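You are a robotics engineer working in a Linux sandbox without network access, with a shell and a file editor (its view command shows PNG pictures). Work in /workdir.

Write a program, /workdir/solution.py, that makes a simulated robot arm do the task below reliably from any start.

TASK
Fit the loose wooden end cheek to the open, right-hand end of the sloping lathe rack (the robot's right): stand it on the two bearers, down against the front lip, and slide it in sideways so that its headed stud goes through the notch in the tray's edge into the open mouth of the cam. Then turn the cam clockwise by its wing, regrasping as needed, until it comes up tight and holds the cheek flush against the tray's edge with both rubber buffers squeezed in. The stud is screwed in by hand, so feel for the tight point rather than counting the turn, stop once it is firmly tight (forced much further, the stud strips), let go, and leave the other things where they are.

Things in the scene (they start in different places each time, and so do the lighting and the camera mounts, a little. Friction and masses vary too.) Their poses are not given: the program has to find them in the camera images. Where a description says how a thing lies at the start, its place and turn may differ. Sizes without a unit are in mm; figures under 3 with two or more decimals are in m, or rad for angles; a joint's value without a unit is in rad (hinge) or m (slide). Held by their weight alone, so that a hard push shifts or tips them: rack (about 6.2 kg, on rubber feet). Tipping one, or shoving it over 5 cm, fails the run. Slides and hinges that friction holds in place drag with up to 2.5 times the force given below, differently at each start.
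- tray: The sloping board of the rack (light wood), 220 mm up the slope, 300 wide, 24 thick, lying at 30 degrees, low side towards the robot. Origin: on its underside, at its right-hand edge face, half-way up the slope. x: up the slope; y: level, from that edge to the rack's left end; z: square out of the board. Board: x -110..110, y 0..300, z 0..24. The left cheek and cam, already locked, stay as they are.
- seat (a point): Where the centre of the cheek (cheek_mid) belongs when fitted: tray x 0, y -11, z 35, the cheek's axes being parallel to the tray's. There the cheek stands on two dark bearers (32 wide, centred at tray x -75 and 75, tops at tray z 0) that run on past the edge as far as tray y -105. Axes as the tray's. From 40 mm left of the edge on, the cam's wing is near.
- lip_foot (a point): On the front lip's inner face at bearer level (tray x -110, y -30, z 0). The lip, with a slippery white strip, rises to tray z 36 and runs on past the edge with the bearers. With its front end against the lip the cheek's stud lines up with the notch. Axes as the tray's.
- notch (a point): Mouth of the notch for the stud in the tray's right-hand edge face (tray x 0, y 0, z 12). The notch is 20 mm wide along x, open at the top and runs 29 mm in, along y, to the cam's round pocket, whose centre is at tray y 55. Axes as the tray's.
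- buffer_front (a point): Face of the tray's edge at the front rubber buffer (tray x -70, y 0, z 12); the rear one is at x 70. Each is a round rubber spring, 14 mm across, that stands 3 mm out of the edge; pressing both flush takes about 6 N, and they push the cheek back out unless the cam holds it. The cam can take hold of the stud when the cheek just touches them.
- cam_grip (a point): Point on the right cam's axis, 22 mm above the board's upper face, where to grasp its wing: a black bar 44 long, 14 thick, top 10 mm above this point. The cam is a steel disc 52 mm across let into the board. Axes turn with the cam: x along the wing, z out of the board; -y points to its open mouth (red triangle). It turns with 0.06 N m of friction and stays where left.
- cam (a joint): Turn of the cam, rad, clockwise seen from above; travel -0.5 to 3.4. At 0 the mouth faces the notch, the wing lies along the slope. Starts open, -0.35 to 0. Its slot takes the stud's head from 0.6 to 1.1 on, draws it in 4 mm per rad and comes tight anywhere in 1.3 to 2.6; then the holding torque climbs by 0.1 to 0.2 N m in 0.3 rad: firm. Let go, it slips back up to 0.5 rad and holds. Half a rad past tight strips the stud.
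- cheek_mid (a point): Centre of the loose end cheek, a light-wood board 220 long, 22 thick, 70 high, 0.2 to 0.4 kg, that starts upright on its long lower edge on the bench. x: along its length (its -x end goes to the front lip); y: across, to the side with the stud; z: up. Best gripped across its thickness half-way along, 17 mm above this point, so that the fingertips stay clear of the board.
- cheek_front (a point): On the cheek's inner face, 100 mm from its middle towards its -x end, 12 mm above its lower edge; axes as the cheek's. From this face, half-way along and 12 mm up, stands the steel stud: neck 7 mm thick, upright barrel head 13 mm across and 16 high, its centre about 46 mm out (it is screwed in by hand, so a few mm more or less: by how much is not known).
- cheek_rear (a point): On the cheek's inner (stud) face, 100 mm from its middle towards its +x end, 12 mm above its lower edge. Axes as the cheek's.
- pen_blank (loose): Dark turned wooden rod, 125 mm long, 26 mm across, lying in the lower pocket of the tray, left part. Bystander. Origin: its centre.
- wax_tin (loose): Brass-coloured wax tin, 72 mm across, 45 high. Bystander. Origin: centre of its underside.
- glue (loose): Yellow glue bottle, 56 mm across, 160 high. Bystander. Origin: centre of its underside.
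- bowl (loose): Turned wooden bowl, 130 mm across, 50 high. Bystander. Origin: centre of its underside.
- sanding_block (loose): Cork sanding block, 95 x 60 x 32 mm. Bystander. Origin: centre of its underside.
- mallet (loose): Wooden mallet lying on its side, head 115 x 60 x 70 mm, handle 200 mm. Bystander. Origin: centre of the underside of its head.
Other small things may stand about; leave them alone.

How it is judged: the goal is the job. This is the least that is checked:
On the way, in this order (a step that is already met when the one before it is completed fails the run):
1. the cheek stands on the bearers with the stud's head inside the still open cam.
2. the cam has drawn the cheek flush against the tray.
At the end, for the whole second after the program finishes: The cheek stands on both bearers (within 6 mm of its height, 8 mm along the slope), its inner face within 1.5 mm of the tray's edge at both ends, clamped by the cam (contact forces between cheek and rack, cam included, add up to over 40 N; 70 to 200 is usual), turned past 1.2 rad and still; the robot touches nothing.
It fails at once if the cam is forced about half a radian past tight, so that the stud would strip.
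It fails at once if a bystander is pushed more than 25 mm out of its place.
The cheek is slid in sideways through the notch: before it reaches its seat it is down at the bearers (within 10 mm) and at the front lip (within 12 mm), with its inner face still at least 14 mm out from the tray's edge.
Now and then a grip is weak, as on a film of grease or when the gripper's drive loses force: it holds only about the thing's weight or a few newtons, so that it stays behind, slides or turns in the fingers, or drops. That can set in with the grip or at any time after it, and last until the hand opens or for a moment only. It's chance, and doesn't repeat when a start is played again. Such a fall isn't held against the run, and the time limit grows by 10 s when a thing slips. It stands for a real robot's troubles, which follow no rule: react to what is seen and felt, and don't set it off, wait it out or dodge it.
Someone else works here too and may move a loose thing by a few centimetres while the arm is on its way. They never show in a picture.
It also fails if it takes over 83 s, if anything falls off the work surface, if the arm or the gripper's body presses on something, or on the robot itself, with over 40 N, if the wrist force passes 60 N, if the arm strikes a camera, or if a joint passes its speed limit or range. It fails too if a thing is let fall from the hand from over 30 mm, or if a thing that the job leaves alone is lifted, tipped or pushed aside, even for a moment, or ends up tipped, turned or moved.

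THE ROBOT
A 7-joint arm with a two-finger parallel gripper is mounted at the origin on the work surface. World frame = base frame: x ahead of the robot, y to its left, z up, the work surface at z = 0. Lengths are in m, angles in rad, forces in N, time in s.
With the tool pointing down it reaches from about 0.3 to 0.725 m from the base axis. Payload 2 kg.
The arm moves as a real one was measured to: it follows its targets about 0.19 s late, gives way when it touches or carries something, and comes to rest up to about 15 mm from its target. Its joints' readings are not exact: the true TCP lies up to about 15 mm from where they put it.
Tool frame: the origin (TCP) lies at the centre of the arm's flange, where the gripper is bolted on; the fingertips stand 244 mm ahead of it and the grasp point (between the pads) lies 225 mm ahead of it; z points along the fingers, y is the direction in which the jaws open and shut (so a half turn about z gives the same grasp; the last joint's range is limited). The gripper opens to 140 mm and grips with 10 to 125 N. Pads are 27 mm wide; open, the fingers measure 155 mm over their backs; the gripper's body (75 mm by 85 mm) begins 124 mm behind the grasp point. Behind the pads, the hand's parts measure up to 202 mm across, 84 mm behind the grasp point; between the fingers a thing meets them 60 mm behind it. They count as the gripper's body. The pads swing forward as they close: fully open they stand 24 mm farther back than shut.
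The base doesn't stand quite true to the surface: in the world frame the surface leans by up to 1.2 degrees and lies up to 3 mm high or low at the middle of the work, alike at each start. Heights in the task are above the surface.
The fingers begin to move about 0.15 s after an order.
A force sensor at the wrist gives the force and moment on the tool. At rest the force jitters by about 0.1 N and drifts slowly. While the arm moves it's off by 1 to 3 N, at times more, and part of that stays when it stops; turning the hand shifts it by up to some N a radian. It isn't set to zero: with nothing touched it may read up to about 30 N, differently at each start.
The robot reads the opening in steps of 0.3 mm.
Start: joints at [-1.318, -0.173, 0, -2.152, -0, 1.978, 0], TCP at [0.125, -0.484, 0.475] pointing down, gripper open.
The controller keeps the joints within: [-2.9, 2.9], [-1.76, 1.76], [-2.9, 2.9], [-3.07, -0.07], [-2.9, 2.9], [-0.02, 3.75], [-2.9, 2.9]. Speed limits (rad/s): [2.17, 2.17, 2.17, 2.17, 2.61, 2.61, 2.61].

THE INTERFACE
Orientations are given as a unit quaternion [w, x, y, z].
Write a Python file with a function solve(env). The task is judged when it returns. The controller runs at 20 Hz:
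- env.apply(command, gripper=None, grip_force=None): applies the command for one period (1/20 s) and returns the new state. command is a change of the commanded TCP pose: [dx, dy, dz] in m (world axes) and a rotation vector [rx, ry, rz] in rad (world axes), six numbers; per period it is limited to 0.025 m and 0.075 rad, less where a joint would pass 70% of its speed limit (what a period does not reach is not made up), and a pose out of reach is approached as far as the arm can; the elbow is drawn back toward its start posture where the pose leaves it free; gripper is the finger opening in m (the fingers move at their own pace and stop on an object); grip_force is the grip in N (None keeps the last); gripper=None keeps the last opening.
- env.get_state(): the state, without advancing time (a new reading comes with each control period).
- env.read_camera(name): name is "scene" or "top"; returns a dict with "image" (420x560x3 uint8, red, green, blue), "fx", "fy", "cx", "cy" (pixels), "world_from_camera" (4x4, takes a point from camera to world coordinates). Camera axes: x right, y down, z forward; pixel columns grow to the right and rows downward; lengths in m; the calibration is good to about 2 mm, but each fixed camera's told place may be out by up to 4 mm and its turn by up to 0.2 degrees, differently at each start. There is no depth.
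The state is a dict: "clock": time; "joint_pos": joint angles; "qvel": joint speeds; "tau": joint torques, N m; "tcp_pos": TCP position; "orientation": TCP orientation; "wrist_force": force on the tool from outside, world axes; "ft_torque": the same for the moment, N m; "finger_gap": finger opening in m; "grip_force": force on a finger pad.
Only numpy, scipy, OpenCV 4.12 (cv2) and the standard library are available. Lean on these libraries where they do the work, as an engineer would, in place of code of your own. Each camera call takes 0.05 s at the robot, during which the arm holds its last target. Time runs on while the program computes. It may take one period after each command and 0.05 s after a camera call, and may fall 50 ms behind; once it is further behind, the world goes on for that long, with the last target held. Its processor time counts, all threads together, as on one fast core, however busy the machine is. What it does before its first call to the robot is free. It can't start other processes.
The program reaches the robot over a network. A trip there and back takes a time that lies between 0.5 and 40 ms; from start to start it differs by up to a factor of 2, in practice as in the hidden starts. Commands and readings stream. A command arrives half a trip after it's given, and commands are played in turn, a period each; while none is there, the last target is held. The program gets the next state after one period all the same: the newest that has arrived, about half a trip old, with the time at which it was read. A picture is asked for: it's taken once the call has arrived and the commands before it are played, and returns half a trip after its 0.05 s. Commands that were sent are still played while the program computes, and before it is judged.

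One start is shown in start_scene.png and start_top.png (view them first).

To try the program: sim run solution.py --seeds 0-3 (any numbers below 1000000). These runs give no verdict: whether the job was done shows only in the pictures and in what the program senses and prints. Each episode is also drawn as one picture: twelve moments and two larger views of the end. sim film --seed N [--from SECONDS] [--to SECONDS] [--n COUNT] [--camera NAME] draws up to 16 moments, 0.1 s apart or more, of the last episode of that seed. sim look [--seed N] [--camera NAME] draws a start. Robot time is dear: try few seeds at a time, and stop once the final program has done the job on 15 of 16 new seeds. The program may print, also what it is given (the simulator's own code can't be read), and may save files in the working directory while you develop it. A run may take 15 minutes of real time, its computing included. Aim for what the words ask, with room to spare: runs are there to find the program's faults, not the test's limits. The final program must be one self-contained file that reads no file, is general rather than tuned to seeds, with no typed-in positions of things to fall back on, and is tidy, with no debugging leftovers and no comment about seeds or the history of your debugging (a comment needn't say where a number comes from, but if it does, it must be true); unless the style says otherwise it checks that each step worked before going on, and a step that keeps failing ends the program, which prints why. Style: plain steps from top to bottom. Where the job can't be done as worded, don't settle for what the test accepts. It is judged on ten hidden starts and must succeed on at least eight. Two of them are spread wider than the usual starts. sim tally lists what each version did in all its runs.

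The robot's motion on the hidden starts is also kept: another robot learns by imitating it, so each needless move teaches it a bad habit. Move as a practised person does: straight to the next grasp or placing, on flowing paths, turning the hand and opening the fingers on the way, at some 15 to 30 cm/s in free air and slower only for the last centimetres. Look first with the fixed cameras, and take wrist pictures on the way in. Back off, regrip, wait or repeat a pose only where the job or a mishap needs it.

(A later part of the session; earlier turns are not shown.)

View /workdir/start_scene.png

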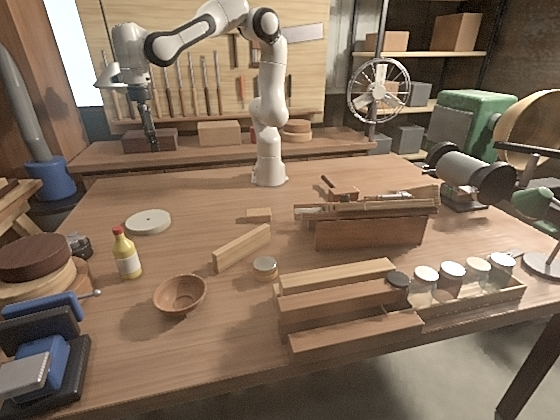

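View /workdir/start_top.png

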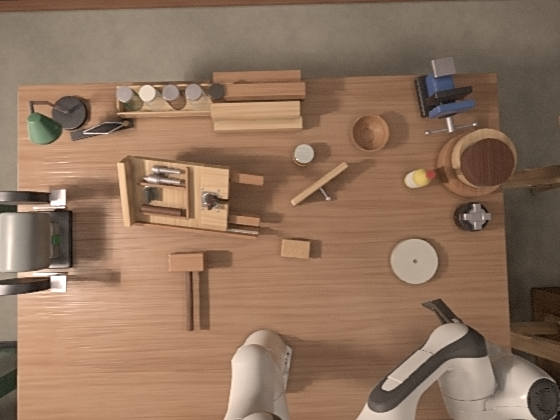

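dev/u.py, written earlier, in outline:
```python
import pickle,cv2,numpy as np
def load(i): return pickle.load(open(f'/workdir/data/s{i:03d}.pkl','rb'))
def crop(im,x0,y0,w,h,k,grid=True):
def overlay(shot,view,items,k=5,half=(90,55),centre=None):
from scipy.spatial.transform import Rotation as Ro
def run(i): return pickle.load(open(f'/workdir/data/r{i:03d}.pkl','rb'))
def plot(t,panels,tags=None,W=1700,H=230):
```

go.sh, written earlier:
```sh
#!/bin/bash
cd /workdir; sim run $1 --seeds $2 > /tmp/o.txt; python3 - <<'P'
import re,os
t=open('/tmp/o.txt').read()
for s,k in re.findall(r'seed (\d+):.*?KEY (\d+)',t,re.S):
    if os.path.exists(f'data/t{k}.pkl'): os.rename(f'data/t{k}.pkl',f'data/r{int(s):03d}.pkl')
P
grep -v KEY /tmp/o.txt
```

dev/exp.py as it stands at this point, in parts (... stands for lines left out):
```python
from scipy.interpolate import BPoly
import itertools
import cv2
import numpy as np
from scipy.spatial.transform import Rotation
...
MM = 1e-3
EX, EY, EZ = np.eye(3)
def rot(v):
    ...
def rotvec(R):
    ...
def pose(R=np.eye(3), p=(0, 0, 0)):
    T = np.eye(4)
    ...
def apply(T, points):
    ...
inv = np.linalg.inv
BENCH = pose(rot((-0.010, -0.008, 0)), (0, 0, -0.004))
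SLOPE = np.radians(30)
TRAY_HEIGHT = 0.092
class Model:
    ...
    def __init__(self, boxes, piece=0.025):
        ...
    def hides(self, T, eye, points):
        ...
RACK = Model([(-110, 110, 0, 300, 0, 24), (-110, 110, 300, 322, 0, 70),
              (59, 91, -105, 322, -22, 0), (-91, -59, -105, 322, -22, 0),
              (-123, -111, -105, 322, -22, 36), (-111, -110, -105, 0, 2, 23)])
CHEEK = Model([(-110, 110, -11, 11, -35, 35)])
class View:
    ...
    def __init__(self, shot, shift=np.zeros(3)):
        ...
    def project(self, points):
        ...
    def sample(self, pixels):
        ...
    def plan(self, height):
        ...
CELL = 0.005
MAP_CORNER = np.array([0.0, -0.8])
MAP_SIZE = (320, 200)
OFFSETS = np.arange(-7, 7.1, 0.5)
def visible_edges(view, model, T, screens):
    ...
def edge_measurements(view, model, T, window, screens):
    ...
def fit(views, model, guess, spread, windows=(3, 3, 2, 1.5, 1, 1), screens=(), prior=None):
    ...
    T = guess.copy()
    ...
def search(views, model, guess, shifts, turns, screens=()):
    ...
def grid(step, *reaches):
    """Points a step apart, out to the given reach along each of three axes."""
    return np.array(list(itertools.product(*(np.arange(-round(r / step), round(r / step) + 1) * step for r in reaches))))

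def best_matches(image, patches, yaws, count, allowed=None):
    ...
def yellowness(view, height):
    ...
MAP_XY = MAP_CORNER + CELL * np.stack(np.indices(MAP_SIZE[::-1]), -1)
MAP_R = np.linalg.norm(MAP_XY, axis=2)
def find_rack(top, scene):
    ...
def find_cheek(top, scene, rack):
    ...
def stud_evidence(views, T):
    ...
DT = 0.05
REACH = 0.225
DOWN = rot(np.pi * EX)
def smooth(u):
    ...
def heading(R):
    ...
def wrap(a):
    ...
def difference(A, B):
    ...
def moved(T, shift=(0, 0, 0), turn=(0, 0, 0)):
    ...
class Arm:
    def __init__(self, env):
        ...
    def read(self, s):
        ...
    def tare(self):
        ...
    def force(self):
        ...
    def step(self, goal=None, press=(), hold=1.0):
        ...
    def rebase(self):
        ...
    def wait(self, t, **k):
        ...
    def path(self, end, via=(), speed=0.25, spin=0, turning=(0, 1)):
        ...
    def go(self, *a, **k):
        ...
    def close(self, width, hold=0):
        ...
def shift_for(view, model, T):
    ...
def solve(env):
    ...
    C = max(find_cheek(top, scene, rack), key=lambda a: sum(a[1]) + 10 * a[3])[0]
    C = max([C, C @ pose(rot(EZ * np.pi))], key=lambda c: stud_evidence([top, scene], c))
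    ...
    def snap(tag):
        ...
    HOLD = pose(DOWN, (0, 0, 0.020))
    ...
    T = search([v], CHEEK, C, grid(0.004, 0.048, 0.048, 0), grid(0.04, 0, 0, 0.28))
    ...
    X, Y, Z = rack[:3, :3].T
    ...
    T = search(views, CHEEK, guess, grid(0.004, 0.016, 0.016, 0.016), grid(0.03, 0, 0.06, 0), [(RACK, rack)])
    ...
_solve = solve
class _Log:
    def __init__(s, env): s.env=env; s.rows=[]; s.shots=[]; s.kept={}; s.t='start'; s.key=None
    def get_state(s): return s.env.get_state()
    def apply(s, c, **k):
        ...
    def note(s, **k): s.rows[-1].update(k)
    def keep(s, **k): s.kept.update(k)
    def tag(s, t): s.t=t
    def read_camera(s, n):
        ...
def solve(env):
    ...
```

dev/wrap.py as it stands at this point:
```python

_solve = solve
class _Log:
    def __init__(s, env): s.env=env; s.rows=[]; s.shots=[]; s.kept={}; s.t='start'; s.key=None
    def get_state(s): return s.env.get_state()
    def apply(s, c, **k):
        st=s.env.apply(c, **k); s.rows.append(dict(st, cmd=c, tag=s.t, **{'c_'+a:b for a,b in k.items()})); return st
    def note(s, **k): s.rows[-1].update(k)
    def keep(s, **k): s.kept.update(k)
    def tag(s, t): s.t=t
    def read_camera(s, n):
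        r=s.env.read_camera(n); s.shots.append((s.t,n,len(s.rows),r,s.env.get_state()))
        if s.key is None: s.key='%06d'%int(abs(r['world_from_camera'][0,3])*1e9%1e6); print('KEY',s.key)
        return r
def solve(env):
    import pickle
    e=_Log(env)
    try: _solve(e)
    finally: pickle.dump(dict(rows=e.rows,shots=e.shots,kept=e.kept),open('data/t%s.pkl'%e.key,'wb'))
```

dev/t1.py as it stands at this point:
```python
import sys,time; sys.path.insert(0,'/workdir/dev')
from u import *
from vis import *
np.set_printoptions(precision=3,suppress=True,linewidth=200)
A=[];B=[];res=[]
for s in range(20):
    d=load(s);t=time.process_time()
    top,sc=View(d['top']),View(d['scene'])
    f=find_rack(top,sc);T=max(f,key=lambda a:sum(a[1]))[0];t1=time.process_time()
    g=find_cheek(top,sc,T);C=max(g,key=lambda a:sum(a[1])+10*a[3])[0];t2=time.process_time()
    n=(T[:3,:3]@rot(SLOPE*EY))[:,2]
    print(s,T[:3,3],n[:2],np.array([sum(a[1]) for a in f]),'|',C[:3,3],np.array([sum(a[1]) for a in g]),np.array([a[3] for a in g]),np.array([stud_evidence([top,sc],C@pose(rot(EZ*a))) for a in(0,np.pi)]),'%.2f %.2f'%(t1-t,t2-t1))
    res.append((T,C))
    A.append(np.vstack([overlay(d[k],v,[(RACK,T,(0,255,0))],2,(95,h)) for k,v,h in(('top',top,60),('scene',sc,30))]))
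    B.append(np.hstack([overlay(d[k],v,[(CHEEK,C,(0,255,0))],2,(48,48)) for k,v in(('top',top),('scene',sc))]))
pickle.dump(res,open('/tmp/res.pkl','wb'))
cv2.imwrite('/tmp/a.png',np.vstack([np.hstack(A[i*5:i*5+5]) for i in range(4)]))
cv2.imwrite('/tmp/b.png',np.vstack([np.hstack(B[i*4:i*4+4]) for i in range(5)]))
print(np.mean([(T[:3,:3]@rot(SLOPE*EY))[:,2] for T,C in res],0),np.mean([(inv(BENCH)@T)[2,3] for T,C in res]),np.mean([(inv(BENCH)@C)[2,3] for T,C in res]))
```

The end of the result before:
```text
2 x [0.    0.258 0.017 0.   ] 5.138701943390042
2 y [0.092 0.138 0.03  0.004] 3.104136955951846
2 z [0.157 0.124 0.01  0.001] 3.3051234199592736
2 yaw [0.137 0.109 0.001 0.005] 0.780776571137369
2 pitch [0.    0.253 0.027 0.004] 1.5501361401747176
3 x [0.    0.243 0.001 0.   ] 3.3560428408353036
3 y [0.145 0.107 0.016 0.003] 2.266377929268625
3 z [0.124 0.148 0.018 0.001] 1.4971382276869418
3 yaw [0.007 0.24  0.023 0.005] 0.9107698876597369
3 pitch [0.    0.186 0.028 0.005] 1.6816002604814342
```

```bash
cd /workdir; cat > solution.py <<'E'
"""Fits the loose end cheek to the lathe rack and locks it with the cam.

The rack, the cheek and the fingers are found by fitting box models to the edges in both fixed
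cameras. The last millimetres (bearers, lip, buffers, the cam's tight point) are found by feel.
Poses are 4x4 matrices; the hand's pose is that of its grasp point.
"""
import itertools

import cv2
import numpy as np
from numpy.lib.stride_tricks import sliding_window_view
from numpy.linalg import inv, norm
from scipy.interpolate import BPoly
from scipy.optimize import least_squares
from scipy.spatial.transform import Rotation

cv2.setNumThreads(1)

MM = 1e-3
DT = 0.05
EX, EY, EZ = np.eye(3)


class Mishap(Exception):
    """A step did not work; the message says why."""


# ---------------------------------------------------------------- geometry

def rot(vector):
    return cv2.Rodrigues(np.asarray(vector, float))[0]


def rotvec(R):
    return Rotation.from_matrix(R).as_rotvec()


def pose(R=np.eye(3), p=(0, 0, 0)):
    T = np.eye(4)
    T[:3, :3], T[:3, 3] = R, p
    return T


def apply(T, points):
    return np.asarray(points) @ T[:3, :3].T + T[:3, 3]


def moved(T, shift=(0, 0, 0), turn=(0, 0, 0)):
    """The pose shifted, and turned about its own origin, both in world axes."""
    return pose(rot(turn) @ T[:3, :3], T[:3, 3] + shift)


def difference(A, B):
    """Shift and turn, in world axes, that take pose B to pose A."""
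    return np.r_[A[:3, 3] - B[:3, 3], rotvec(A[:3, :3] @ B[:3, :3].T)]


def heading(T):
    return np.arctan2(T[1, 0], T[0, 0])


def wrap(angle):
    return (angle + np.pi) % (2 * np.pi) - np.pi


def limited(vector, size):
    return vector * min(1, size / (norm(vector) + 1e-12))


def grid(step, *reaches):
    """Points a step apart, out to the given reach along each of three axes."""
    ticks = (np.arange(-round(r / step), round(r / step) + 1) * step for r in reaches)
    return np.stack(np.meshgrid(*ticks), -1).reshape(-1, 3)


class Model:
    """A thing made of boxes (x0, x1, y0, y1, z0, z1 in mm), its edges cut into short pieces."""

    def __init__(self, boxes, piece=0.02):
        self.boxes = np.array(boxes, float).reshape(-1, 3, 2) * MM
        mids, halves = [], []
        for box, axis in itertools.product(self.boxes, range(3)):
            length = box[axis, 1] - box[axis, 0]
            count = int(np.ceil(length / piece))
            ticks = list(box)
            ticks[axis] = box[axis, 0] + (np.arange(count) + 0.5) * length / count
            mids += itertools.product(*ticks)
            halves += [np.eye(3)[axis] * 0.4 * length / count] * (4 * count)
        self.mids, self.halves = np.array(mids), np.array(halves)

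    def hides(self, T, eye, points):
        """Which of the world points the thing, at pose T, hides from the eye."""
        back = inv(T)
        start = apply(back, points)[:, None]
        ray = apply(back, eye) - start + 1e-9
        a = (self.boxes[:, :, 0] + 2e-4 - start) / ray
        b = (self.boxes[:, :, 1] - 2e-4 - start) / ray
        enter, leave = np.minimum(a, b).max(2), np.maximum(a, b).min(2)
        return ((enter < leave) & (leave > 0)).any(1)


# ---------------------------------------------------------------- the things

# The bench's lean, the tray's height and the sizes of lip and bearers were measured in pictures.
BENCH = pose(rot((-0.011, -0.009, 0)), (0, 0, -0.005))
TRAY_HEIGHT = 0.092
SLOPE = np.radians(30)
RACK = Model([(-110, 110, 0, 300, 0, 24),            # board
              (-110, 110, 300, 322, 0, 70),          # left cheek
              (59, 91, -105, 322, -22, 0),           # rear bearer
              (-91, -59, -105, 322, -22, 0),         # front bearer
              (-123, -111, -105, 322, -22, 36),      # lip
              (-111, -110, -105, 0, 2, 23)], 0.025)  # white strip
BOARD = Model([(-110, 110, -11, 11, -35, 35)])
CHEEK = Model([(-110, 110, -11, 11, -35, 35), (-3.5, 3.5, 11, 51, -26.5, -19.5),
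               (-6.5, 6.5, 51, 63, -31, -15)])
HAND = Model([(-18, 18, -62, 62, -124, -46), (-40, 40, -43, 43, -225, -124),
              (-55, 55, -55, 55, -380, -225)], 1)

REACH = 0.225                                        # flange to grasp point
FINGERTIP = 0.019                                    # grasp point to fingertips
DOWN = rot(np.pi * EX)
GRASP = pose(DOWN, (0, 0, 0.019))                    # the hand in the cheek's frame

# Poses of the cheek in the tray's frame.
HOVER = pose(p=(0.016, -0.081, 0.085))
LANDING = pose(p=(0.011, -0.081, 0.035))
SEAT = pose(p=(0, -0.011, 0.035))

WING_GRASP = np.array([0, 0.055, 0.053])             # grasp point on the cam's axis, tray frame
CAM_OPEN = -0.175                                    # middle of the cam's range at the start
WRIST_RANGE = 2.78                                   # of the last joint, with a margin
GRIP = 70


def fingers(gap):
    half, tip = gap / MM / 2, FINGERTIP / MM - 24 * (gap / 0.14) ** 2
    return Model([(-13, 13, half, half + 10, -55, tip), (-13, 13, -half - 10, -half, -55, tip)], 0.015)


# ---------------------------------------------------------------- seeing

LOG_LEVELS = np.log(np.arange(256, dtype=np.float32) + 12)
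COLOUR_AXES = np.array([[0.3, 0.5, 0.2], [-4.2, 7, -2.8], [-1, 0, 1]])
EDGE_DIRECTIONS = np.arange(8) * np.pi / 8
PROFILE = np.arange(-6, 6.1, 0.5)
MAP_CELL = 0.005
MAP_XY = (0, -0.8) + MAP_CELL * np.stack(np.indices((200, 320)), -1)
MAP_RANGE = norm(MAP_XY, axis=2)


class View:
    """A picture as brightness, yellowness and greyness; the last two hardly change in shadow.

    shift corrects the camera's told place. Edges that an earlier view also has are passed over.
    """

    def __init__(self, shot, shift=(0, 0, 0), earlier=None):
        camera = moved(shot["world_from_camera"], shift)
        lens = np.array([[shot["fx"], 0, shot["cx"]], [0, shot["fy"], shot["cy"]], [0, 0, 1]])
        self.eye = camera[:3, 3]
        self.P = lens @ inv(camera)[:3]
        self.colour = cv2.transform(cv2.LUT(shot["image"], LOG_LEVELS), COLOUR_AXES)
        self.layers = [self.colour] + ([self.colour - earlier.colour] if earlier else [])

    def project(self, points):
        h = points @ self.P[:, :3].T + self.P[:, 3]
        return h[..., :2] / h[..., 2:]

    def edge_maps(self, corner, size):
        """Edge strength across each of the directions, in a square of the picture."""
        c, s = (f(EDGE_DIRECTIONS).astype(np.float32)[:, None, None] for f in (np.cos, np.sin))
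        maps = []
        for layer in self.layers:
            patch = cv2.getRectSubPix(layer, (size, size), tuple(corner + (size - 1) / 2))
            gx, gy = (cv2.Sobel(patch, -1, *d, scale=0.25) for d in ((1, 0), (0, 1)))
            xx, xy, yy = (cv2.transform(a, np.ones((1, 3))) for a in (gx * gx, gx * gy, gy * gy))
            maps.append(np.sqrt(np.abs(c * c * xx + 2 * c * s * xy + s * s * yy)))
        across = np.min(maps, 0)
        return np.clip(across - 0.6 * np.roll(across, 4, 0), 0, 0.2) - 0.04

    def light_wood(self, height):
        """A map, at this height above the bench, of wood that is yellower than the bench."""
        points = apply(BENCH, np.dstack([MAP_XY, np.full(MAP_RANGE.shape, height)]))
        plan = sample(self.colour, self.project(points))
        plan -= np.median(plan[40:140:4, 60:260:4], axis=(0, 1))
        wooden = (np.abs(plan[..., 2]) < 0.2) & (plan[..., 1] < 0.55)
        return np.clip(plan[..., 1], -0.1, 0.2) * cv2.erode(wooden.astype(np.uint8), None)


def sample(layer, pixels):
    flat = pixels.reshape(len(pixels), -1, 2).astype(np.float32)
    values = cv2.remap(layer, flat, None, cv2.INTER_LINEAR, borderMode=cv2.BORDER_REPLICATE)
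    return values.reshape(pixels.shape[:-1] + (3,))


def best_matches(image, patches, yaws, allowed, count):
    """Slides weighted rectangles (x0, x1, y0, y1 in mm, weight) over a map, at each yaw.

    Yields the level poses on the bench that match best, with their scores.
    """
    half = int(np.abs(np.array(patches)[:, :4]).max() * MM / MAP_CELL * 1.2) + 1
    pattern = np.zeros((2 * half + 1,) * 2, np.float32)
    x, y = (np.indices(pattern.shape) - half) * MAP_CELL / MM
    for x0, x1, y0, y1, weight in patches:
        inside = (x >= x0) & (x <= x1) & (y >= y0) & (y <= y1)
        pattern += weight * inside / inside.sum()
    turns = (cv2.getRotationMatrix2D((half, half), np.degrees(yaw), 1) for yaw in yaws)
    scores = np.array([cv2.filter2D(image, -1, cv2.warpAffine(pattern, t, pattern.shape)) for t in turns])
    score = np.where(allowed, scores.max(0), -1)
    for _ in range(count):
        _, best, _, (col, row) = cv2.minMaxLoc(score)
        yield BENCH @ pose(rot(yaws[scores[:, row, col].argmax()] * EZ), (*MAP_XY[row, col], 0)), best
        cv2.circle(score, (col, row), 16, -1, -1)


def visible_edges(view, model, T, screens):
    """The model's edge pieces in sight: world points; pixel centres, half lengths and normals."""
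    mids = apply(T, model.mids)
    centre = view.project(mids)
    along = view.project(mids + model.halves @ T[:3, :3].T) - centre
    length = norm(along, axis=1, keepdims=True)
    seen = np.flatnonzero(length > 0.8)
    for thing, where in ((model, T), *screens):
        seen = seen[~thing.hides(where, view.eye, mids[seen])]
    return mids[seen], centre[seen], along[seen], along[seen, ::-1] * (1, -1) / length[seen]


def search(views, model, guess, shifts, turns, screens=()):
    """Among the shifts and turns of a guess, the pose that has most edges under the model's."""
    poses = [moved(guess, turn=turn) for turn in turns]
    score = np.zeros((len(turns), len(shifts)))
    for view in views:
        slide = np.rint(view.project(guess[:3, 3] + shifts) - view.project(guess[:3, 3])).astype(int)
        reach = np.abs(slide).max()
        edges = [visible_edges(view, model, T, screens) for T in poses]
        pixels = np.vstack([view.project(guess[:3, 3])] + [e[1] for e in edges])
        corner = np.floor(pixels.min(0))
        maps = view.edge_maps(corner - reach, int(np.ptp(pixels, axis=0).max()) + 2 * reach + 4)
        windows = sliding_window_view(maps, (2 * reach + 1,) * 2, axis=(1, 2))
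        for k, (_, centre, along, normal) in enumerate(edges):
            direction = np.rint(np.arctan2(normal[:, 1], normal[:, 0]) * 8 / np.pi).astype(int) % 8
            col, row = np.rint(centre - corner).astype(int).T
            total = np.tensordot(norm(along, axis=1), windows[direction, row, col], 1)
            score[k] += total[slide[:, 1] + reach, slide[:, 0] + reach]
    k, j = np.unravel_index(score.argmax(), score.shape)
    return moved(poses[k], shifts[j])


def measure_edges(view, model, T, window, screens):
    """Finds the picture's edges beside the model's.

    Returns how each piece moves with the pose, how far off its edge lies (pixels) and how clear it is.
    """
    mids, centre, along, normal = visible_edges(view, model, T, screens)
    if not len(mids):
        return np.zeros((0, 6)), np.zeros(0), np.zeros(0)
    pixels = (centre[:, None, None] + PROFILE[:, None, None] * normal[:, None, None]
              + np.linspace(-1, 1, 5)[:, None] * along[:, None, None])
    profiles = [sample(layer, pixels).mean(2) for layer in view.layers]
    step = np.min([norm(p[:, 3:] - p[:, :-3], axis=2) for p in profiles], 0)
    left, middle, right, at = step[:, :-2], step[:, 1:-1], step[:, 2:], PROFILE[1:-4] + 0.75
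    merit = (middle >= np.maximum(left, right)) * np.minimum(middle, 0.35) * np.exp(-0.5 * (at / window) ** 2)
    best = np.arange(len(mids)), merit.argmax(1)
    a, b, c = left[best], middle[best], right[best]
    offset = at[best[1]] + 0.25 * np.clip((a - c) / (a - 2 * b + c - 1e-9), -1, 1)
    rate = np.stack([((view.project(mids + 1e-4 * e) - centre) * normal).sum(1) / 1e-4 for e in np.eye(3)], 1)
    return np.hstack([rate, np.cross(mids - T[:3, 3], rate)]), offset, np.clip((b - 0.04) / 0.16, 0, 1)


def fit(views, model, T, spread, screens=(), prior=None, axes=np.eye(3)):
    """Refines a pose on the edges in the views; returns it and the share of edges found.

    spread says how far it may lie from the prior, along and about the given axes.
    """
    prior = T if prior is None else prior
    frame = np.kron(np.eye(2), axes)
    stiffness = frame / np.square(spread) @ frame.T
    for window in (2.5, 1.5, 1, 1):
        measured = [measure_edges(view, model, T, window, screens) for view in views]
        J, offset, clear = (np.concatenate(part) for part in zip(*measured))
        pull, move = stiffness @ difference(prior, T), np.zeros(6)
        for scale in (1.0, 0.7, 0.5):
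            weight = 2 * clear / (1 + ((offset - J @ move) / (scale * window)) ** 2) ** 2
            move = np.linalg.solve(J.T * weight @ J + stiffness, J.T @ (weight * offset) + pull)
        T = moved(T, move[:3], move[3:])
    return T, clear @ np.exp(-0.5 * ((offset - J @ move) / 0.8) ** 2) / max(len(clear), 10)


def camera_shift(view, model, T):
    """The correction to a camera's place that makes it see the thing at pose T."""
    return T[:3, 3] - fit([view], model, T, (0.004,) * 3 + (0.001,) * 3)[0][:3, 3]


def stud_sign(views, cheek):
    """How much greyer it is where the stud should stand than to either side of there."""
    points = apply(cheek, [[(x, y, -0.023) for y in np.arange(0.03, 0.062, 0.004)]
                           for x in np.linspace(-0.03, 0.03, 21)])
    sign = 0
    for view in views:
        seen = ~BOARD.hides(cheek, view.eye, points[10])
        grey = (sample(view.colour, view.project(points))[..., 2] * seen).mean(1)
        sign += grey[8:13].max() - max(np.median(grey[:6]), np.median(grey[-6:]))
    return sign


def find_rack(views):
    """The tray's pose."""
    patches = [(-90, 90, -45, 160, 0.4), (-90, -35, -150, -50, 0.4), (35, 90, -150, -50, 0.4),
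               (-95, 95, -250, -165, -0.6), (-140, -110, -150, 150, -0.4), (110, 130, -150, 150, -0.2)]
    plan = views[0].light_wood(TRAY_HEIGHT + 0.02)
    in_reach = (MAP_RANGE > 0.35) & (MAP_RANGE < 0.95)
    fits = []
    for centre, _ in best_matches(plan, patches, np.radians(np.arange(-44, 45, 4)), in_reach, 2):
        guess = centre @ pose(rot(-SLOPE * EY), (0.012, -0.155, TRAY_HEIGHT))
        T = search(views[:1], RACK, guess, grid(0.003, 0.024, 0.024, 0), grid(0.015, 0, 0, 0.09))
        fits.append(fit(views, RACK, T, (0.03, 0.03, 0.004, 0.005, 0.005, 0.1), prior=guess))
    rack, found = max(fits, key=lambda f: f[1])
    if found < 0.45:
        raise Mishap("the rack is not to be seen")
    return rack


def find_cheek(views, rack):
    """The pose of the cheek standing on the bench."""
    patches = [(-105, 105, -11, 11, 1), (-110, 110, 25, 40, -0.4), (-110, 110, -40, -25, -0.4),
               (120, 140, -11, 11, -0.1), (-140, -120, -11, 11, -0.1)]
    x, y, _ = apply(inv(rack), np.dstack([MAP_XY, np.full(MAP_RANGE.shape, rack[2, 3])])).transpose(2, 0, 1)
    free = (MAP_RANGE > 0.25) & (MAP_RANGE < 0.78) & ~((np.abs(x) < 0.1) & (y > -0.08) & (y < 0.38))
    candidates = []
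    for foot, score in best_matches(views[0].light_wood(0.045), patches, np.radians(np.arange(0, 180, 5)), free, 3):
        T = search(views, BOARD, foot @ pose(p=0.035 * EZ), grid(0.003, 0.021, 0.021, 0), grid(0.03, 0, 0, 0.09))
        T, found = fit(views, BOARD, T, (0.02, 0.02, 0.003, 0.005, 0.005, 0.1), [(RACK, rack)])
        for side in (T, T @ pose(rot(np.pi * EZ))):
            stud = stud_sign(views, side)
            if found > 0.4 and stud > 0.1:
                candidates.append((found + stud + 3 * score, side))
    if not candidates:
        raise Mishap("the cheek is not to be seen standing on the bench")
    return max(candidates, key=lambda c: c[0])[1]


class Scene:
    """What the cameras have shown: the rack, and where the cheek was last seen on the bench."""

    def __init__(self, arm):
        self.arm = arm
        self.first = [View(arm.picture(name)) for name in ("top", "scene")]
        self.rack = find_rack(self.first)
        self.rack_shifts = [camera_shift(view, RACK, self.rack) for view in self.first]
        self.cheek = find_cheek(self.first, self.rack)
        self.bench_shift = camera_shift(self.first[1], CHEEK, self.cheek)

    def follow_cheek(self):
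        """Looks for the cheek near its last place, from the side, as the arm hides it from above."""
        views = [View(self.arm.picture("scene"), self.bench_shift)]
        T = search(views, CHEEK, self.cheek, grid(0.003, 0.051, 0.051, 0), grid(0.05, 0, 0, 0.3))
        T, found = fit(views, CHEEK, T, (0.02, 0.02, 0.0005, 0.002, 0.002, 0.1))
        if found > 0.4:
            self.cheek = T
        return found > 0.4

    def look_at_rack(self, guess, reach, pitch):
        """Finds the cheek near a guess at the rack, and the fingers.

        Returns the cheek's pose, the share of its edges found, and the hand's true place less its read one.
        """
        views = [View(self.arm.picture(name), shift, first)
                 for name, shift, first in zip(("top", "scene"), self.rack_shifts, self.first)]
        axes, hand, pads = self.rack[:3, :3], self.arm.at, fingers(self.arm.gap)
        screens = [(RACK, self.rack), (HAND, hand)]
        T = search(views, CHEEK, guess, grid(0.003, *reach) @ axes.T, grid(0.03, 0, pitch, 0) @ axes.T, screens)
        cheek, found = fit(views, CHEEK, T, (0.005, 0.005, 0.005, 0.012, 0.03, 0.02),
                           screens + [(pads, hand)], axes=axes)
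        screens.append((CHEEK, cheek))
        T = search(views, pads, hand, grid(0.002, 0.014, 0.014, 0.014), [(0, 0, 0)], screens)
        T, _ = fit(views, pads, T, (0.007,) * 3 + (0.005,) * 3, screens, prior=hand)
        return cheek, found, T[:3, 3] - hand[:3, 3]


# ---------------------------------------------------------------- moving

# The arm's links (modified Denavit-Hartenberg a, d and twist in quarter turns).
LINKS = [(0, 0.333, 0), (0, 0, -1), (0, 0.316, 1), (0.0825, 0, 1), (-0.0825, 0.384, -1), (0, 0, 1),
         (0.088, 0.107 + REACH, 1)]


def hand_pose(joints):
    T = np.eye(4)
    for (a, d, twist), angle in zip(LINKS, joints):
        T = T @ pose(rot(twist * np.pi / 2 * EX), a * EX) @ pose(rot(angle * EZ), d * EZ)
    return T


def ease(u):
    """From 0 to 1 as u is, speeding up over the first 30 % and slowing down over the last."""
    t = np.linspace(0, 1, 101)
    run = np.cumsum(np.sin(np.pi / 2 * np.clip(np.minimum(t, 1 - t) / 0.3, 0, 1)))
    return np.interp(u, t, run / run[-1])


class Arm:
    """Leads the soft, lagging arm to a goal pose, or presses with set forces along chosen axes."""

    def __init__(self, env):
        self.env = env
        self.loads = []
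        self.read(env.get_state())
        self.sent = self.at                # the commanded pose
        self.restart()
        self.opening = self.gap
        self.tare()

    def read(self, state):
        R = Rotation.from_quat(state["orientation"], scalar_first=True).as_matrix()
        self.at = pose(R, state["tcp_pos"] + REACH * R[:, 2])
        self.joints, self.gap, self.grip = state["joint_pos"], state["finger_gap"], state["grip_force"]
        self.loads = self.loads[-3:] + [np.r_[state["wrist_force"], state["ft_torque"]]]

    def restart(self):
        """Makes the present pose the goal and stops pressing."""
        self.goal = self.expected = self.at
        self.goals = [self.at] * 3
        self.trim = np.zeros(6)            # makes up for sag and joint friction
        self.push = np.zeros(3)            # force the arm is sprung to exert

    def tare(self):
        self.zero = np.mean(self.loads, 0)

    @property
    def force(self):
        return (np.mean(self.loads[-2:], 0) - self.zero)[:3]

    @property
    def twist(self):
        """The moment that resists turning the hand about its own axis."""
        return (self.zero - self.loads[-1])[3:] @ self.at[:3, 2]

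    def expect(self):
        """Advances by one period the pose that a free arm would lag behind at."""
        lag = difference(self.goals[0], self.expected)
        self.expected = moved(self.expected, 0.28 * lag[:3], 0.28 * lag[3:])
        self.goals = self.goals[1:] + [self.goal]
        return lag

    def step(self, goal=None, press=(), give=()):
        """One period. Presses along each (axis, newtons); does not resist along the axes in give."""
        self.goal = self.goal if goal is None else goal
        lag = self.expect()
        error = difference(self.expected, self.at)
        for axis in (*give, *(axis for axis, _ in press)):
            error[:3] -= axis * (axis @ error[:3])
        for axis, newtons in press:
            self.push = self.push + axis * np.clip(0.12 * (newtons + self.force @ axis), -0.8, 0.8)
        calm = 1 / (1 + (norm(lag[:3]) / 0.015) ** 2 + (norm(lag[3:]) / 0.08) ** 2)
        self.trim = self.trim + 0.12 * calm * error
        self.trim = np.r_[limited(self.trim[:3], 0.04), limited(self.trim[3:], 0.1)]

        # The target leads by as much as the arm bends under the push.
        along = self.at[:3, 2]
        axial = along * (along @ self.push)
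        bend = np.r_[(self.push - axial) / 320 + axial / 900, np.cross(along, self.push) / 250]
        lead = self.trim + 0.25 * error + bend
        change = difference(moved(self.goal, lead[:3], lead[3:]), self.sent)
        turn = limited(change[3:], 0.074)
        swing = REACH * (rot(turn) - np.eye(3)) @ self.sent[:3, 2]
        shift = limited(change[:3] - swing, 0.024)
        self.sent = moved(self.sent, shift + swing, turn)
        self.read(self.env.apply(np.r_[shift, turn], gripper=self.opening, grip_force=GRIP))

    def wait(self, seconds, **how):
        for _ in range(round(seconds / DT)):
            self.step(**how)

    def picture(self, name):
        shot = self.env.read_camera(name)
        self.expect()
        self.expect()
        self.read(self.env.get_state())
        return shot

    def path(self, end, via=(), speed=0.28, spin=(0, 0, 0), turning=(0, 1)):
        """Goals along a smooth curve to the end pose, drawn towards the via points.

        spin says which way round to turn, and turning in which part of the time.
        """
        start, spin, share = self.goal, np.asarray(spin, float), turning[1] - turning[0]
        curve = BPoly(np.array([start[:3, 3], *via, end[:3, 3]])[:, None], [0, 1])(np.linspace(0, 1, 60))
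        run = np.r_[0, np.cumsum(norm(np.diff(curve, axis=0), axis=1))]
        rest = difference(end, moved(start, turn=spin))[3:]
        seconds = max(1.28 * run[-1] / speed, 1.28 * norm(spin + rest) / 1.4 / share, 0.5)
        for u in np.linspace(0, 1, int(seconds / DT) + 2)[1:]:
            s = ease((u - turning[0]) / share)
            yield pose(rot(s * rest) @ rot(s * spin) @ start[:3, :3],
                       [np.interp(ease(u) * run[-1], run, c) for c in curve.T])

    def go(self, *path, **options):
        for goal in self.path(*path, **options):
            self.step(goal)

    def wrist_at(self, T):
        """The last joint's angle at a nearby pose, once the elbow has settled."""
        def miss(q):
            return difference(hand_pose(np.insert(q, 2, 0)), T)
        return least_squares(miss, np.delete(self.joints, 2), method="lm", xtol=1e-3).x[-1]

    def close_on(self, thickness, **how):
        """Closes the fingers gently; says whether they hold a thing of this thickness firmly."""
        while self.opening > thickness - 0.004:
            self.opening -= 0.006 if self.opening > thickness + 0.024 else 0.003
            self.step(**how)
        self.opening = 0
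        self.wait(0.3, **how)
        return self.holds(thickness)

    def holds(self, thickness):
        return abs(self.gap + 0.002 - thickness) < 0.005 and self.grip > 0.6 * GRIP

    def let_go(self, opening):
        self.opening = opening
        self.wait(0.2, give=np.eye(3))
        self.restart()
        self.wait(0.15)


# ---------------------------------------------------------------- the steps

def pick_up_cheek(arm, scene):
    """Reaches for the cheek on the bench, watching it on the way, and grips it."""
    def grasp_pose():
        # With the last joint at the end of its range, the closing pads square the cheek up.
        grasp = scene.cheek @ GRASP
        bearing = np.arctan2(grasp[1, 3], grasp[0, 3])
        wrist = wrap(bearing - heading(grasp))
        if abs(wrist) > WRIST_RANGE and abs(arm.joints[6]) > 1.5 and arm.gap < 0.1:
            wrist = arm.joints[6] + wrap(wrist - arm.joints[6])
        reachable = np.clip(wrist, -WRIST_RANGE, WRIST_RANGE)
        return moved(grasp, turn=(wrist - reachable) * EZ), reachable

    planned, wrist = grasp_pose()
    spin = wrap(heading(planned) - heading(arm.goal) + wrist - arm.joints[6]) - wrist + arm.joints[6]
    above = planned[:3, 3] + EZ * np.clip(arm.goal[2, 3] - planned[2, 3], 0, 0.2)
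    arm.opening = 0.075
    looks, wanted, correction = [0.15, 0.075], np.zeros(6), np.zeros(6)
    for goal in arm.path(planned, [above, planned[:3, 3] + 0.14 * EZ], spin=spin * EZ, turning=(0, 0.85)):
        distance = norm(difference(goal, planned)[:3])
        if looks and distance < looks[0]:
            looks.pop(0)
            scene.follow_cheek()
            wanted = difference(grasp_pose()[0], planned)
        while True:
            left = wanted - correction
            correction += np.r_[limited(0.4 * left[:3], 0.006), limited(0.4 * left[3:], 0.04)]
            arm.step(moved(goal, correction[:3], correction[3:]))
            if distance > 0.06 or (norm(left[:3]) < 0.006 and norm(left[3:]) < 0.05):
                break
    arm.wait(0.1)
    if not arm.close_on(0.022):
        raise Mishap("the grip on the cheek is not firm")


def carry_to_rack(arm, scene):
    """Lifts the cheek clear of its neighbours, and turns and tilts it on the way to the bearers."""
    hover = scene.rack @ HOVER @ GRASP
    here = arm.goal[:3, 3]
    spin = heading(hover) - np.arctan2(here[1], here[0]) + arm.joints[6]
    via = [here + 0.13 * EZ, here + 0.23 * EZ, hover[:3, 3] + 0.09 * EZ]
    for goal in arm.path(hover, via, spin=spin * EZ, turning=(0.3, 0.95)):
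        arm.step(goal)
        if arm.gap < 0.012:
            raise Mishap("the cheek slipped out of the fingers")
    arm.wait(0.35)


def stand_on_bearers(arm, scene):
    """Lowers the cheek onto the bearers and moves it down against the lip. Returns the hand's pose on it."""
    rack = scene.rack
    X, Y, Z = rack[:3, :3].T
    cheek, found, offset = scene.look_at_rack(arm.at @ inv(GRASP), (0.036, 0.015, 0.027), 0.54)
    hold = inv(cheek) @ arm.at
    print('hover', (difference(cheek, arm.at @ inv(GRASP)).reshape(2, 3) @ rack[:3, :3]).round(4).tolist(), round(found, 2), (offset @ rack[:3, :3]).round(4))
    if found < 0.4:
        raise Mishap("the cheek is not to be seen in the hand")

    def place():
        return (inv(rack) @ arm.at @ inv(hold))[:3, 3]

    arm.tare()
    low = rack @ moved(LANDING, 0.004 * EZ) @ hold
    for goal in arm.path(low, [low[:3, 3] + 0.03 * Z], speed=0.1):
        arm.step(goal)
    while arm.force @ Z < 2.5:
        arm.step(moved(arm.goal, -0.001 * Z))
        if place()[2] < 0.025:
            raise Mishap("the cheek did not come to stand on the bearers")
    print('down', place().round(4))
    if place()[2] > 0.042:
        raise Mishap("the cheek met something above the bearers")
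    while arm.force @ X < 5.5:
        arm.step(press=[(-Z, 3), (-X, 8)])
        if place()[0] < -0.01:
            raise Mishap("the cheek did not stop at the lip")
    print('lip', place().round(4))
    return hold


def slide_in(arm, scene, hold):
    """Slides the cheek along the lip until it squeezes the buffers, then eases off and lets go."""
    rack = scene.rack
    X, Y, Z = rack[:3, :3].T
    guided = [(-Z, 3), (-X, 4)]

    def gap(hand):
        return SEAT[1, 3] - (inv(rack) @ hand @ inv(hold))[1, 3]

    for goal in arm.path(moved(arm.goal, (gap(arm.goal) - 0.004) * Y), speed=0.08):
        arm.step(goal, press=guided)
        if arm.force @ Y < -9:
            break
    for _ in range(40):
        arm.step(press=guided + [(Y, 12)])
        if arm.force @ Y < -10:
            break
    print('in', (inv(rack) @ arm.at @ inv(hold))[:3, 3].round(4))
    if abs(gap(arm.at)) > 0.006:
        raise Mishap("the cheek stopped short of the tray's edge")
    arm.wait(0.7, press=[(-Z, 0), (-X, 0), (Y, 0.5)])
    print('eased', (inv(rack) @ arm.at @ inv(hold))[:3, 3].round(4), arm.force @ rack[:3, :3])
    arm.let_go(0.05)


def grip_wing(arm, scene, offset):
    rack = scene.rack
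    X, Y, Z = rack[:3, :3].T
    wing = moved(rack @ pose(rot(-CAM_OPEN * EZ) @ DOWN, WING_GRASP), -offset)
    wrist = arm.wrist_at(wing)
    spin = np.pi * Z * (wrist - np.pi > -WRIST_RANGE + 0.1)
    wing = moved(wing, turn=spin)
    here = arm.goal[:3, 3]
    print('wrist', wrist, arm.joints[6])
    over = moved(wing, 0.04 * Z)
    arm.opening = 0.045
    arm.go(over, [here + 0.07 * Z, here + 0.075 * Z], spin=spin, turning=(0.25, 1), speed=0.15)
    arm.wait(0.3)
    print('overwing', (scene.look_at_rack(rack @ SEAT, (0.009, 0.012, 0.009), 0)[2] @ rack[:3, :3]).round(4))
    arm.go(wing, speed=0.08)
    arm.wait(0.2)
    arm.tare()
    if not arm.close_on(0.014, press=[(X, 0), (Y, 0), (Z, 0)]):
        raise Mishap("the grip on the wing is not firm")


def turn_cam(arm, scene):
    X, Y, Z = scene.rack[:3, :3].T
    free = [(X, 0), (Y, 0), (Z, 0)]
    m = []
    for k in range(135):
        arm.step(moved(arm.goal, turn=-0.025 * Z), press=free)
        m.append(arm.twist)
        if k > 50 and m[-1] - m[-13] > 0.13 and m[-2] - m[-14] > 0.12 or arm.joints[6] > 2.7:
            break
    arm.restart()
    arm.wait(0.3, press=free)
    arm.let_go(0.045)
    arm.go(moved(arm.goal, 0.08 * Z))
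    arm.wait(0.2)


def solve(env):
    arm = Arm(env)
    try:
        scene = Scene(arm)
        for attempt in range(3):
            try:
                pick_up_cheek(arm, scene)
                carry_to_rack(arm, scene)
                break
            except Mishap as why:
                print(why)
                arm.let_go(0.075)
                scene.follow_cheek()
        hold = stand_on_bearers(arm, scene)
        slide_in(arm, scene, hold)
        cheek, found, offset = scene.look_at_rack(scene.rack @ SEAT, (0.009, 0.012, 0.009), 0)
        print('released', (inv(scene.rack) @ cheek)[:3, 3].round(4), found, (offset @ scene.rack[:3, :3]).round(4))
        grip_wing(arm, scene, offset)
        turn_cam(arm, scene)
        cheek, found, offset = scene.look_at_rack(scene.rack @ SEAT, (0.009, 0.012, 0.009), 0)
        print('end', (inv(scene.rack) @ cheek)[:3, 3].round(4), found)
    except Mishap as why:
        print("Stopped:", why)
E
cat > dev/wrap.py <<'E'

_solve = solve
class _Log:
    def __init__(s, env): s.env=env; s.rows=[]; s.shots=[]; s.kept={'looks':[]}; s.t='start'; s.key=None
    def get_state(s): return s.env.get_state()
    def apply(s, c, **k):
        st=s.env.apply(c, **k); s.rows.append(dict(st, cmd=c, tag=s.t, **{'c_'+a:b for a,b in k.items()})); return st
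    def read_camera(s, n):
        r=s.env.read_camera(n); s.shots.append((s.t,n,len(s.rows),r,s.env.get_state()))
        if s.key is None: s.key='%06d'%int(abs(r['world_from_camera'][0,3])*1e9%1e6); print('KEY',s.key)
        return r
_E=[None]
_step=Arm.step
def _st(self,*a,**k):
    _step(self,*a,**k); self.env.rows[-1].update(goal=self.goal,sent=self.sent,trim=self.trim,zero=self.zero,expected=self.expected,push=self.push)
Arm.step=_st
_init=Scene.__init__
def _in(self,arm):
    _init(self,arm); arm.env.kept.update(rack=self.rack,cheek=self.cheek,rack_shifts=self.rack_shifts,bench_shift=self.bench_shift)
Scene.__init__=_in
_look=Scene.look_at_rack
def _lk(self,*a,**k):
    r=_look(self,*a,**k); e=self.arm.env; e.kept['looks'].append((len(e.shots)-2,a,r)); return r
Scene.look_at_rack=_lk
def _tagged(n,f):
    def g(*a,**k):
        old=_E[0].t; _E[0].t=n[:9]
        try: return f(*a,**k)
        finally: _E[0].t=old
    return g
for _n,_f in list(globals().items()):
    if callable(_f) and hasattr(_f,'__code__') and _f.__code__.co_varnames[:1]==('arm',): globals()[_n]=_tagged(_n,_f)
def solve(env):
    import pickle
    e=_E[0]=_Log(env)
    try: _solve(e)
    finally: pickle.dump(dict(rows=e.rows,shots=e.shots,kept=e.kept),open('data/t%s.pkl'%e.key,'wb'))
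E
cat > dev/r.sh <<'E'
#!/bin/bash
cd /workdir; cat solution.py dev/wrap.py > dev/exp.py; dev/go.sh dev/exp.py $1
E
chmod +x dev/r.sh
cat > dev/t1.py <<'E'
import sys,time; sys.path.insert(0,'/workdir/dev'); sys.path.insert(0,'/workdir')
from u import *
from solution import *
import solution as S
np.set_printoptions(precision=3,suppress=True,linewidth=200)
old=pickle.load(open('/tmp/res.pkl','rb'))
class A:
    def __init__(s,d): s.d=d
    def picture(s,n): return s.d[n]
for s in range(20):
    d=load(s);t=time.process_time()
    sc=Scene(A(d));t1=time.process_time();c=sc.cheek
    f=fit(sc.first,RACK,sc.rack,[.001]*6)[1],fit(sc.first,BOARD,c,[.001]*6)[1],stud_sign(sc.first,c)
    sc.cheek=moved(c,(.025,-.02,0),(0,0,.12));ok=sc.follow_cheek();t2=time.process_time()
    print(s,difference(sc.rack,old[s][0]),difference(c,old[s][1])[:3],np.array(f),ok,difference(sc.cheek,c)[[0,1,5]],'%.2f %.3f'%(t1-t,t2-t1))
E
OMP_NUM_THREADS=1 OPENBLAS_NUM_THREADS=1 python3 dev/t1.py
```

```text
0 [ 0.  0.  0. -0. -0. -0.] [0. 0. 0.] [0.819 0.785 0.318] True [-0.     0.    -0.006] 0.40 0.032
1 [ 0.  0. -0.  0. -0.  0.] [ 0.  0. -0.] [0.74  0.792 0.351] True [-0.     0.    -0.007] 0.43 0.030
2 [ 0.     0.     0.    -0.002 -0.    -0.   ] [-0. -0.  0.] [0.768 0.78  0.327] True [ 0.     0.    -0.003] 0.47 0.035
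3 [-0.     0.     0.    -0.001 -0.001 -0.   ] [-0. -0. -0.] [0.784 0.891 0.302] True [ 0.    -0.    -0.009] 0.39 0.029
4 [-0.     0.     0.001 -0.003 -0.002 -0.   ] [0. 0. 0.] [0.739 0.797 0.285] True [ 0.    -0.    -0.002] 0.38 0.029
5 [ 0.    -0.     0.    -0.001 -0.     0.   ] [0. 0. 0.] [0.779 0.767 0.438] True [-0.     0.    -0.013] 0.38 0.030
6 [ 0.  0.  0. -0. -0. -0.] [-0. -0. -0.] [0.778 0.828 0.292] True [-0.    -0.     0.002] 0.36 0.028
7 [ 0.  0. -0. -0. -0. -0.] [ 0.    -0.004 -0.   ] [0.735 0.799 0.324] True [-0.    -0.    -0.008] 0.36 0.028
8 [ 0.    -0.     0.     0.001  0.002  0.001] [-0. -0. -0.] [0.744 0.786 0.348] True [ 0.    -0.     0.001] 0.37 0.032
9 [ 0.     0.    -0.002 -0.009  0.009 -0.003] [-0.  0.  0.] [0.669 0.62  0.281] True [-0.001 -0.    -0.002] 0.37 0.030
10 [ 0.  0. -0. -0. -0. -0.] [ 0. -0. -0.] [0.786 0.706 0.291] True [-0. -0. -0.] 0.37 0.029
11 [ 0.     0.    -0.    -0.    -0.001 -0.   ] [ 0.001  0.    -0.   ] [0.809 0.721 0.318] True [-0.    -0.     0.009] 0.37 0.030
12 [ 0.    -0.    -0.     0.    -0.001  0.   ] [ 0.001  0.002 -0.   ] [0.764 0.673 0.305] True [-0.    -0.    -0.006] 0.40 0.029
13 [ 0.     0.003 -0.003 -0.011  0.    -0.003] [0.004 0.001 0.001] [0.652 0.734 0.377] True [-0.001 -0.    -0.001] 0.38 0.030
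14 [ 0.     0.    -0.001 -0.006  0.008 -0.002] [ 0.  0. -0.] [0.703 0.833 0.472] True [-0.    -0.    -0.016] 0.42 0.045
15 [-0.    -0.    -0.     0.    -0.001  0.   ] [ 0.    -0.001  0.001] [0.767 0.643 0.369] True [ 0.002  0.001 -0.011] 0.49 0.031
16 [-0.    -0.     0.    -0.001  0.001 -0.   ] [-0.004 -0.002 -0.   ] [0.722 0.751 0.283] True [ 0.004  0.002 -0.021] 0.40 0.033
17 [-0.    -0.    -0.    -0.002 -0.002 -0.   ] [-0. -0. -0.] [0.775 0.801 0.333] True [ 0.     0.    -0.002] 0.42 0.031
18 [-0.     0.    -0.    -0.    -0.003 -0.   ] [ 0.001  0.    -0.   ] [0.764 0.761 0.556] True [ 0.     0.    -0.012] 0.38 0.031
19 [ 0. -0.  0. -0. -0.  0.] [-0.  0. -0.] [0.746 0.805 0.387] True [-0.    -0.    -0.007] 0.39 0.033
```

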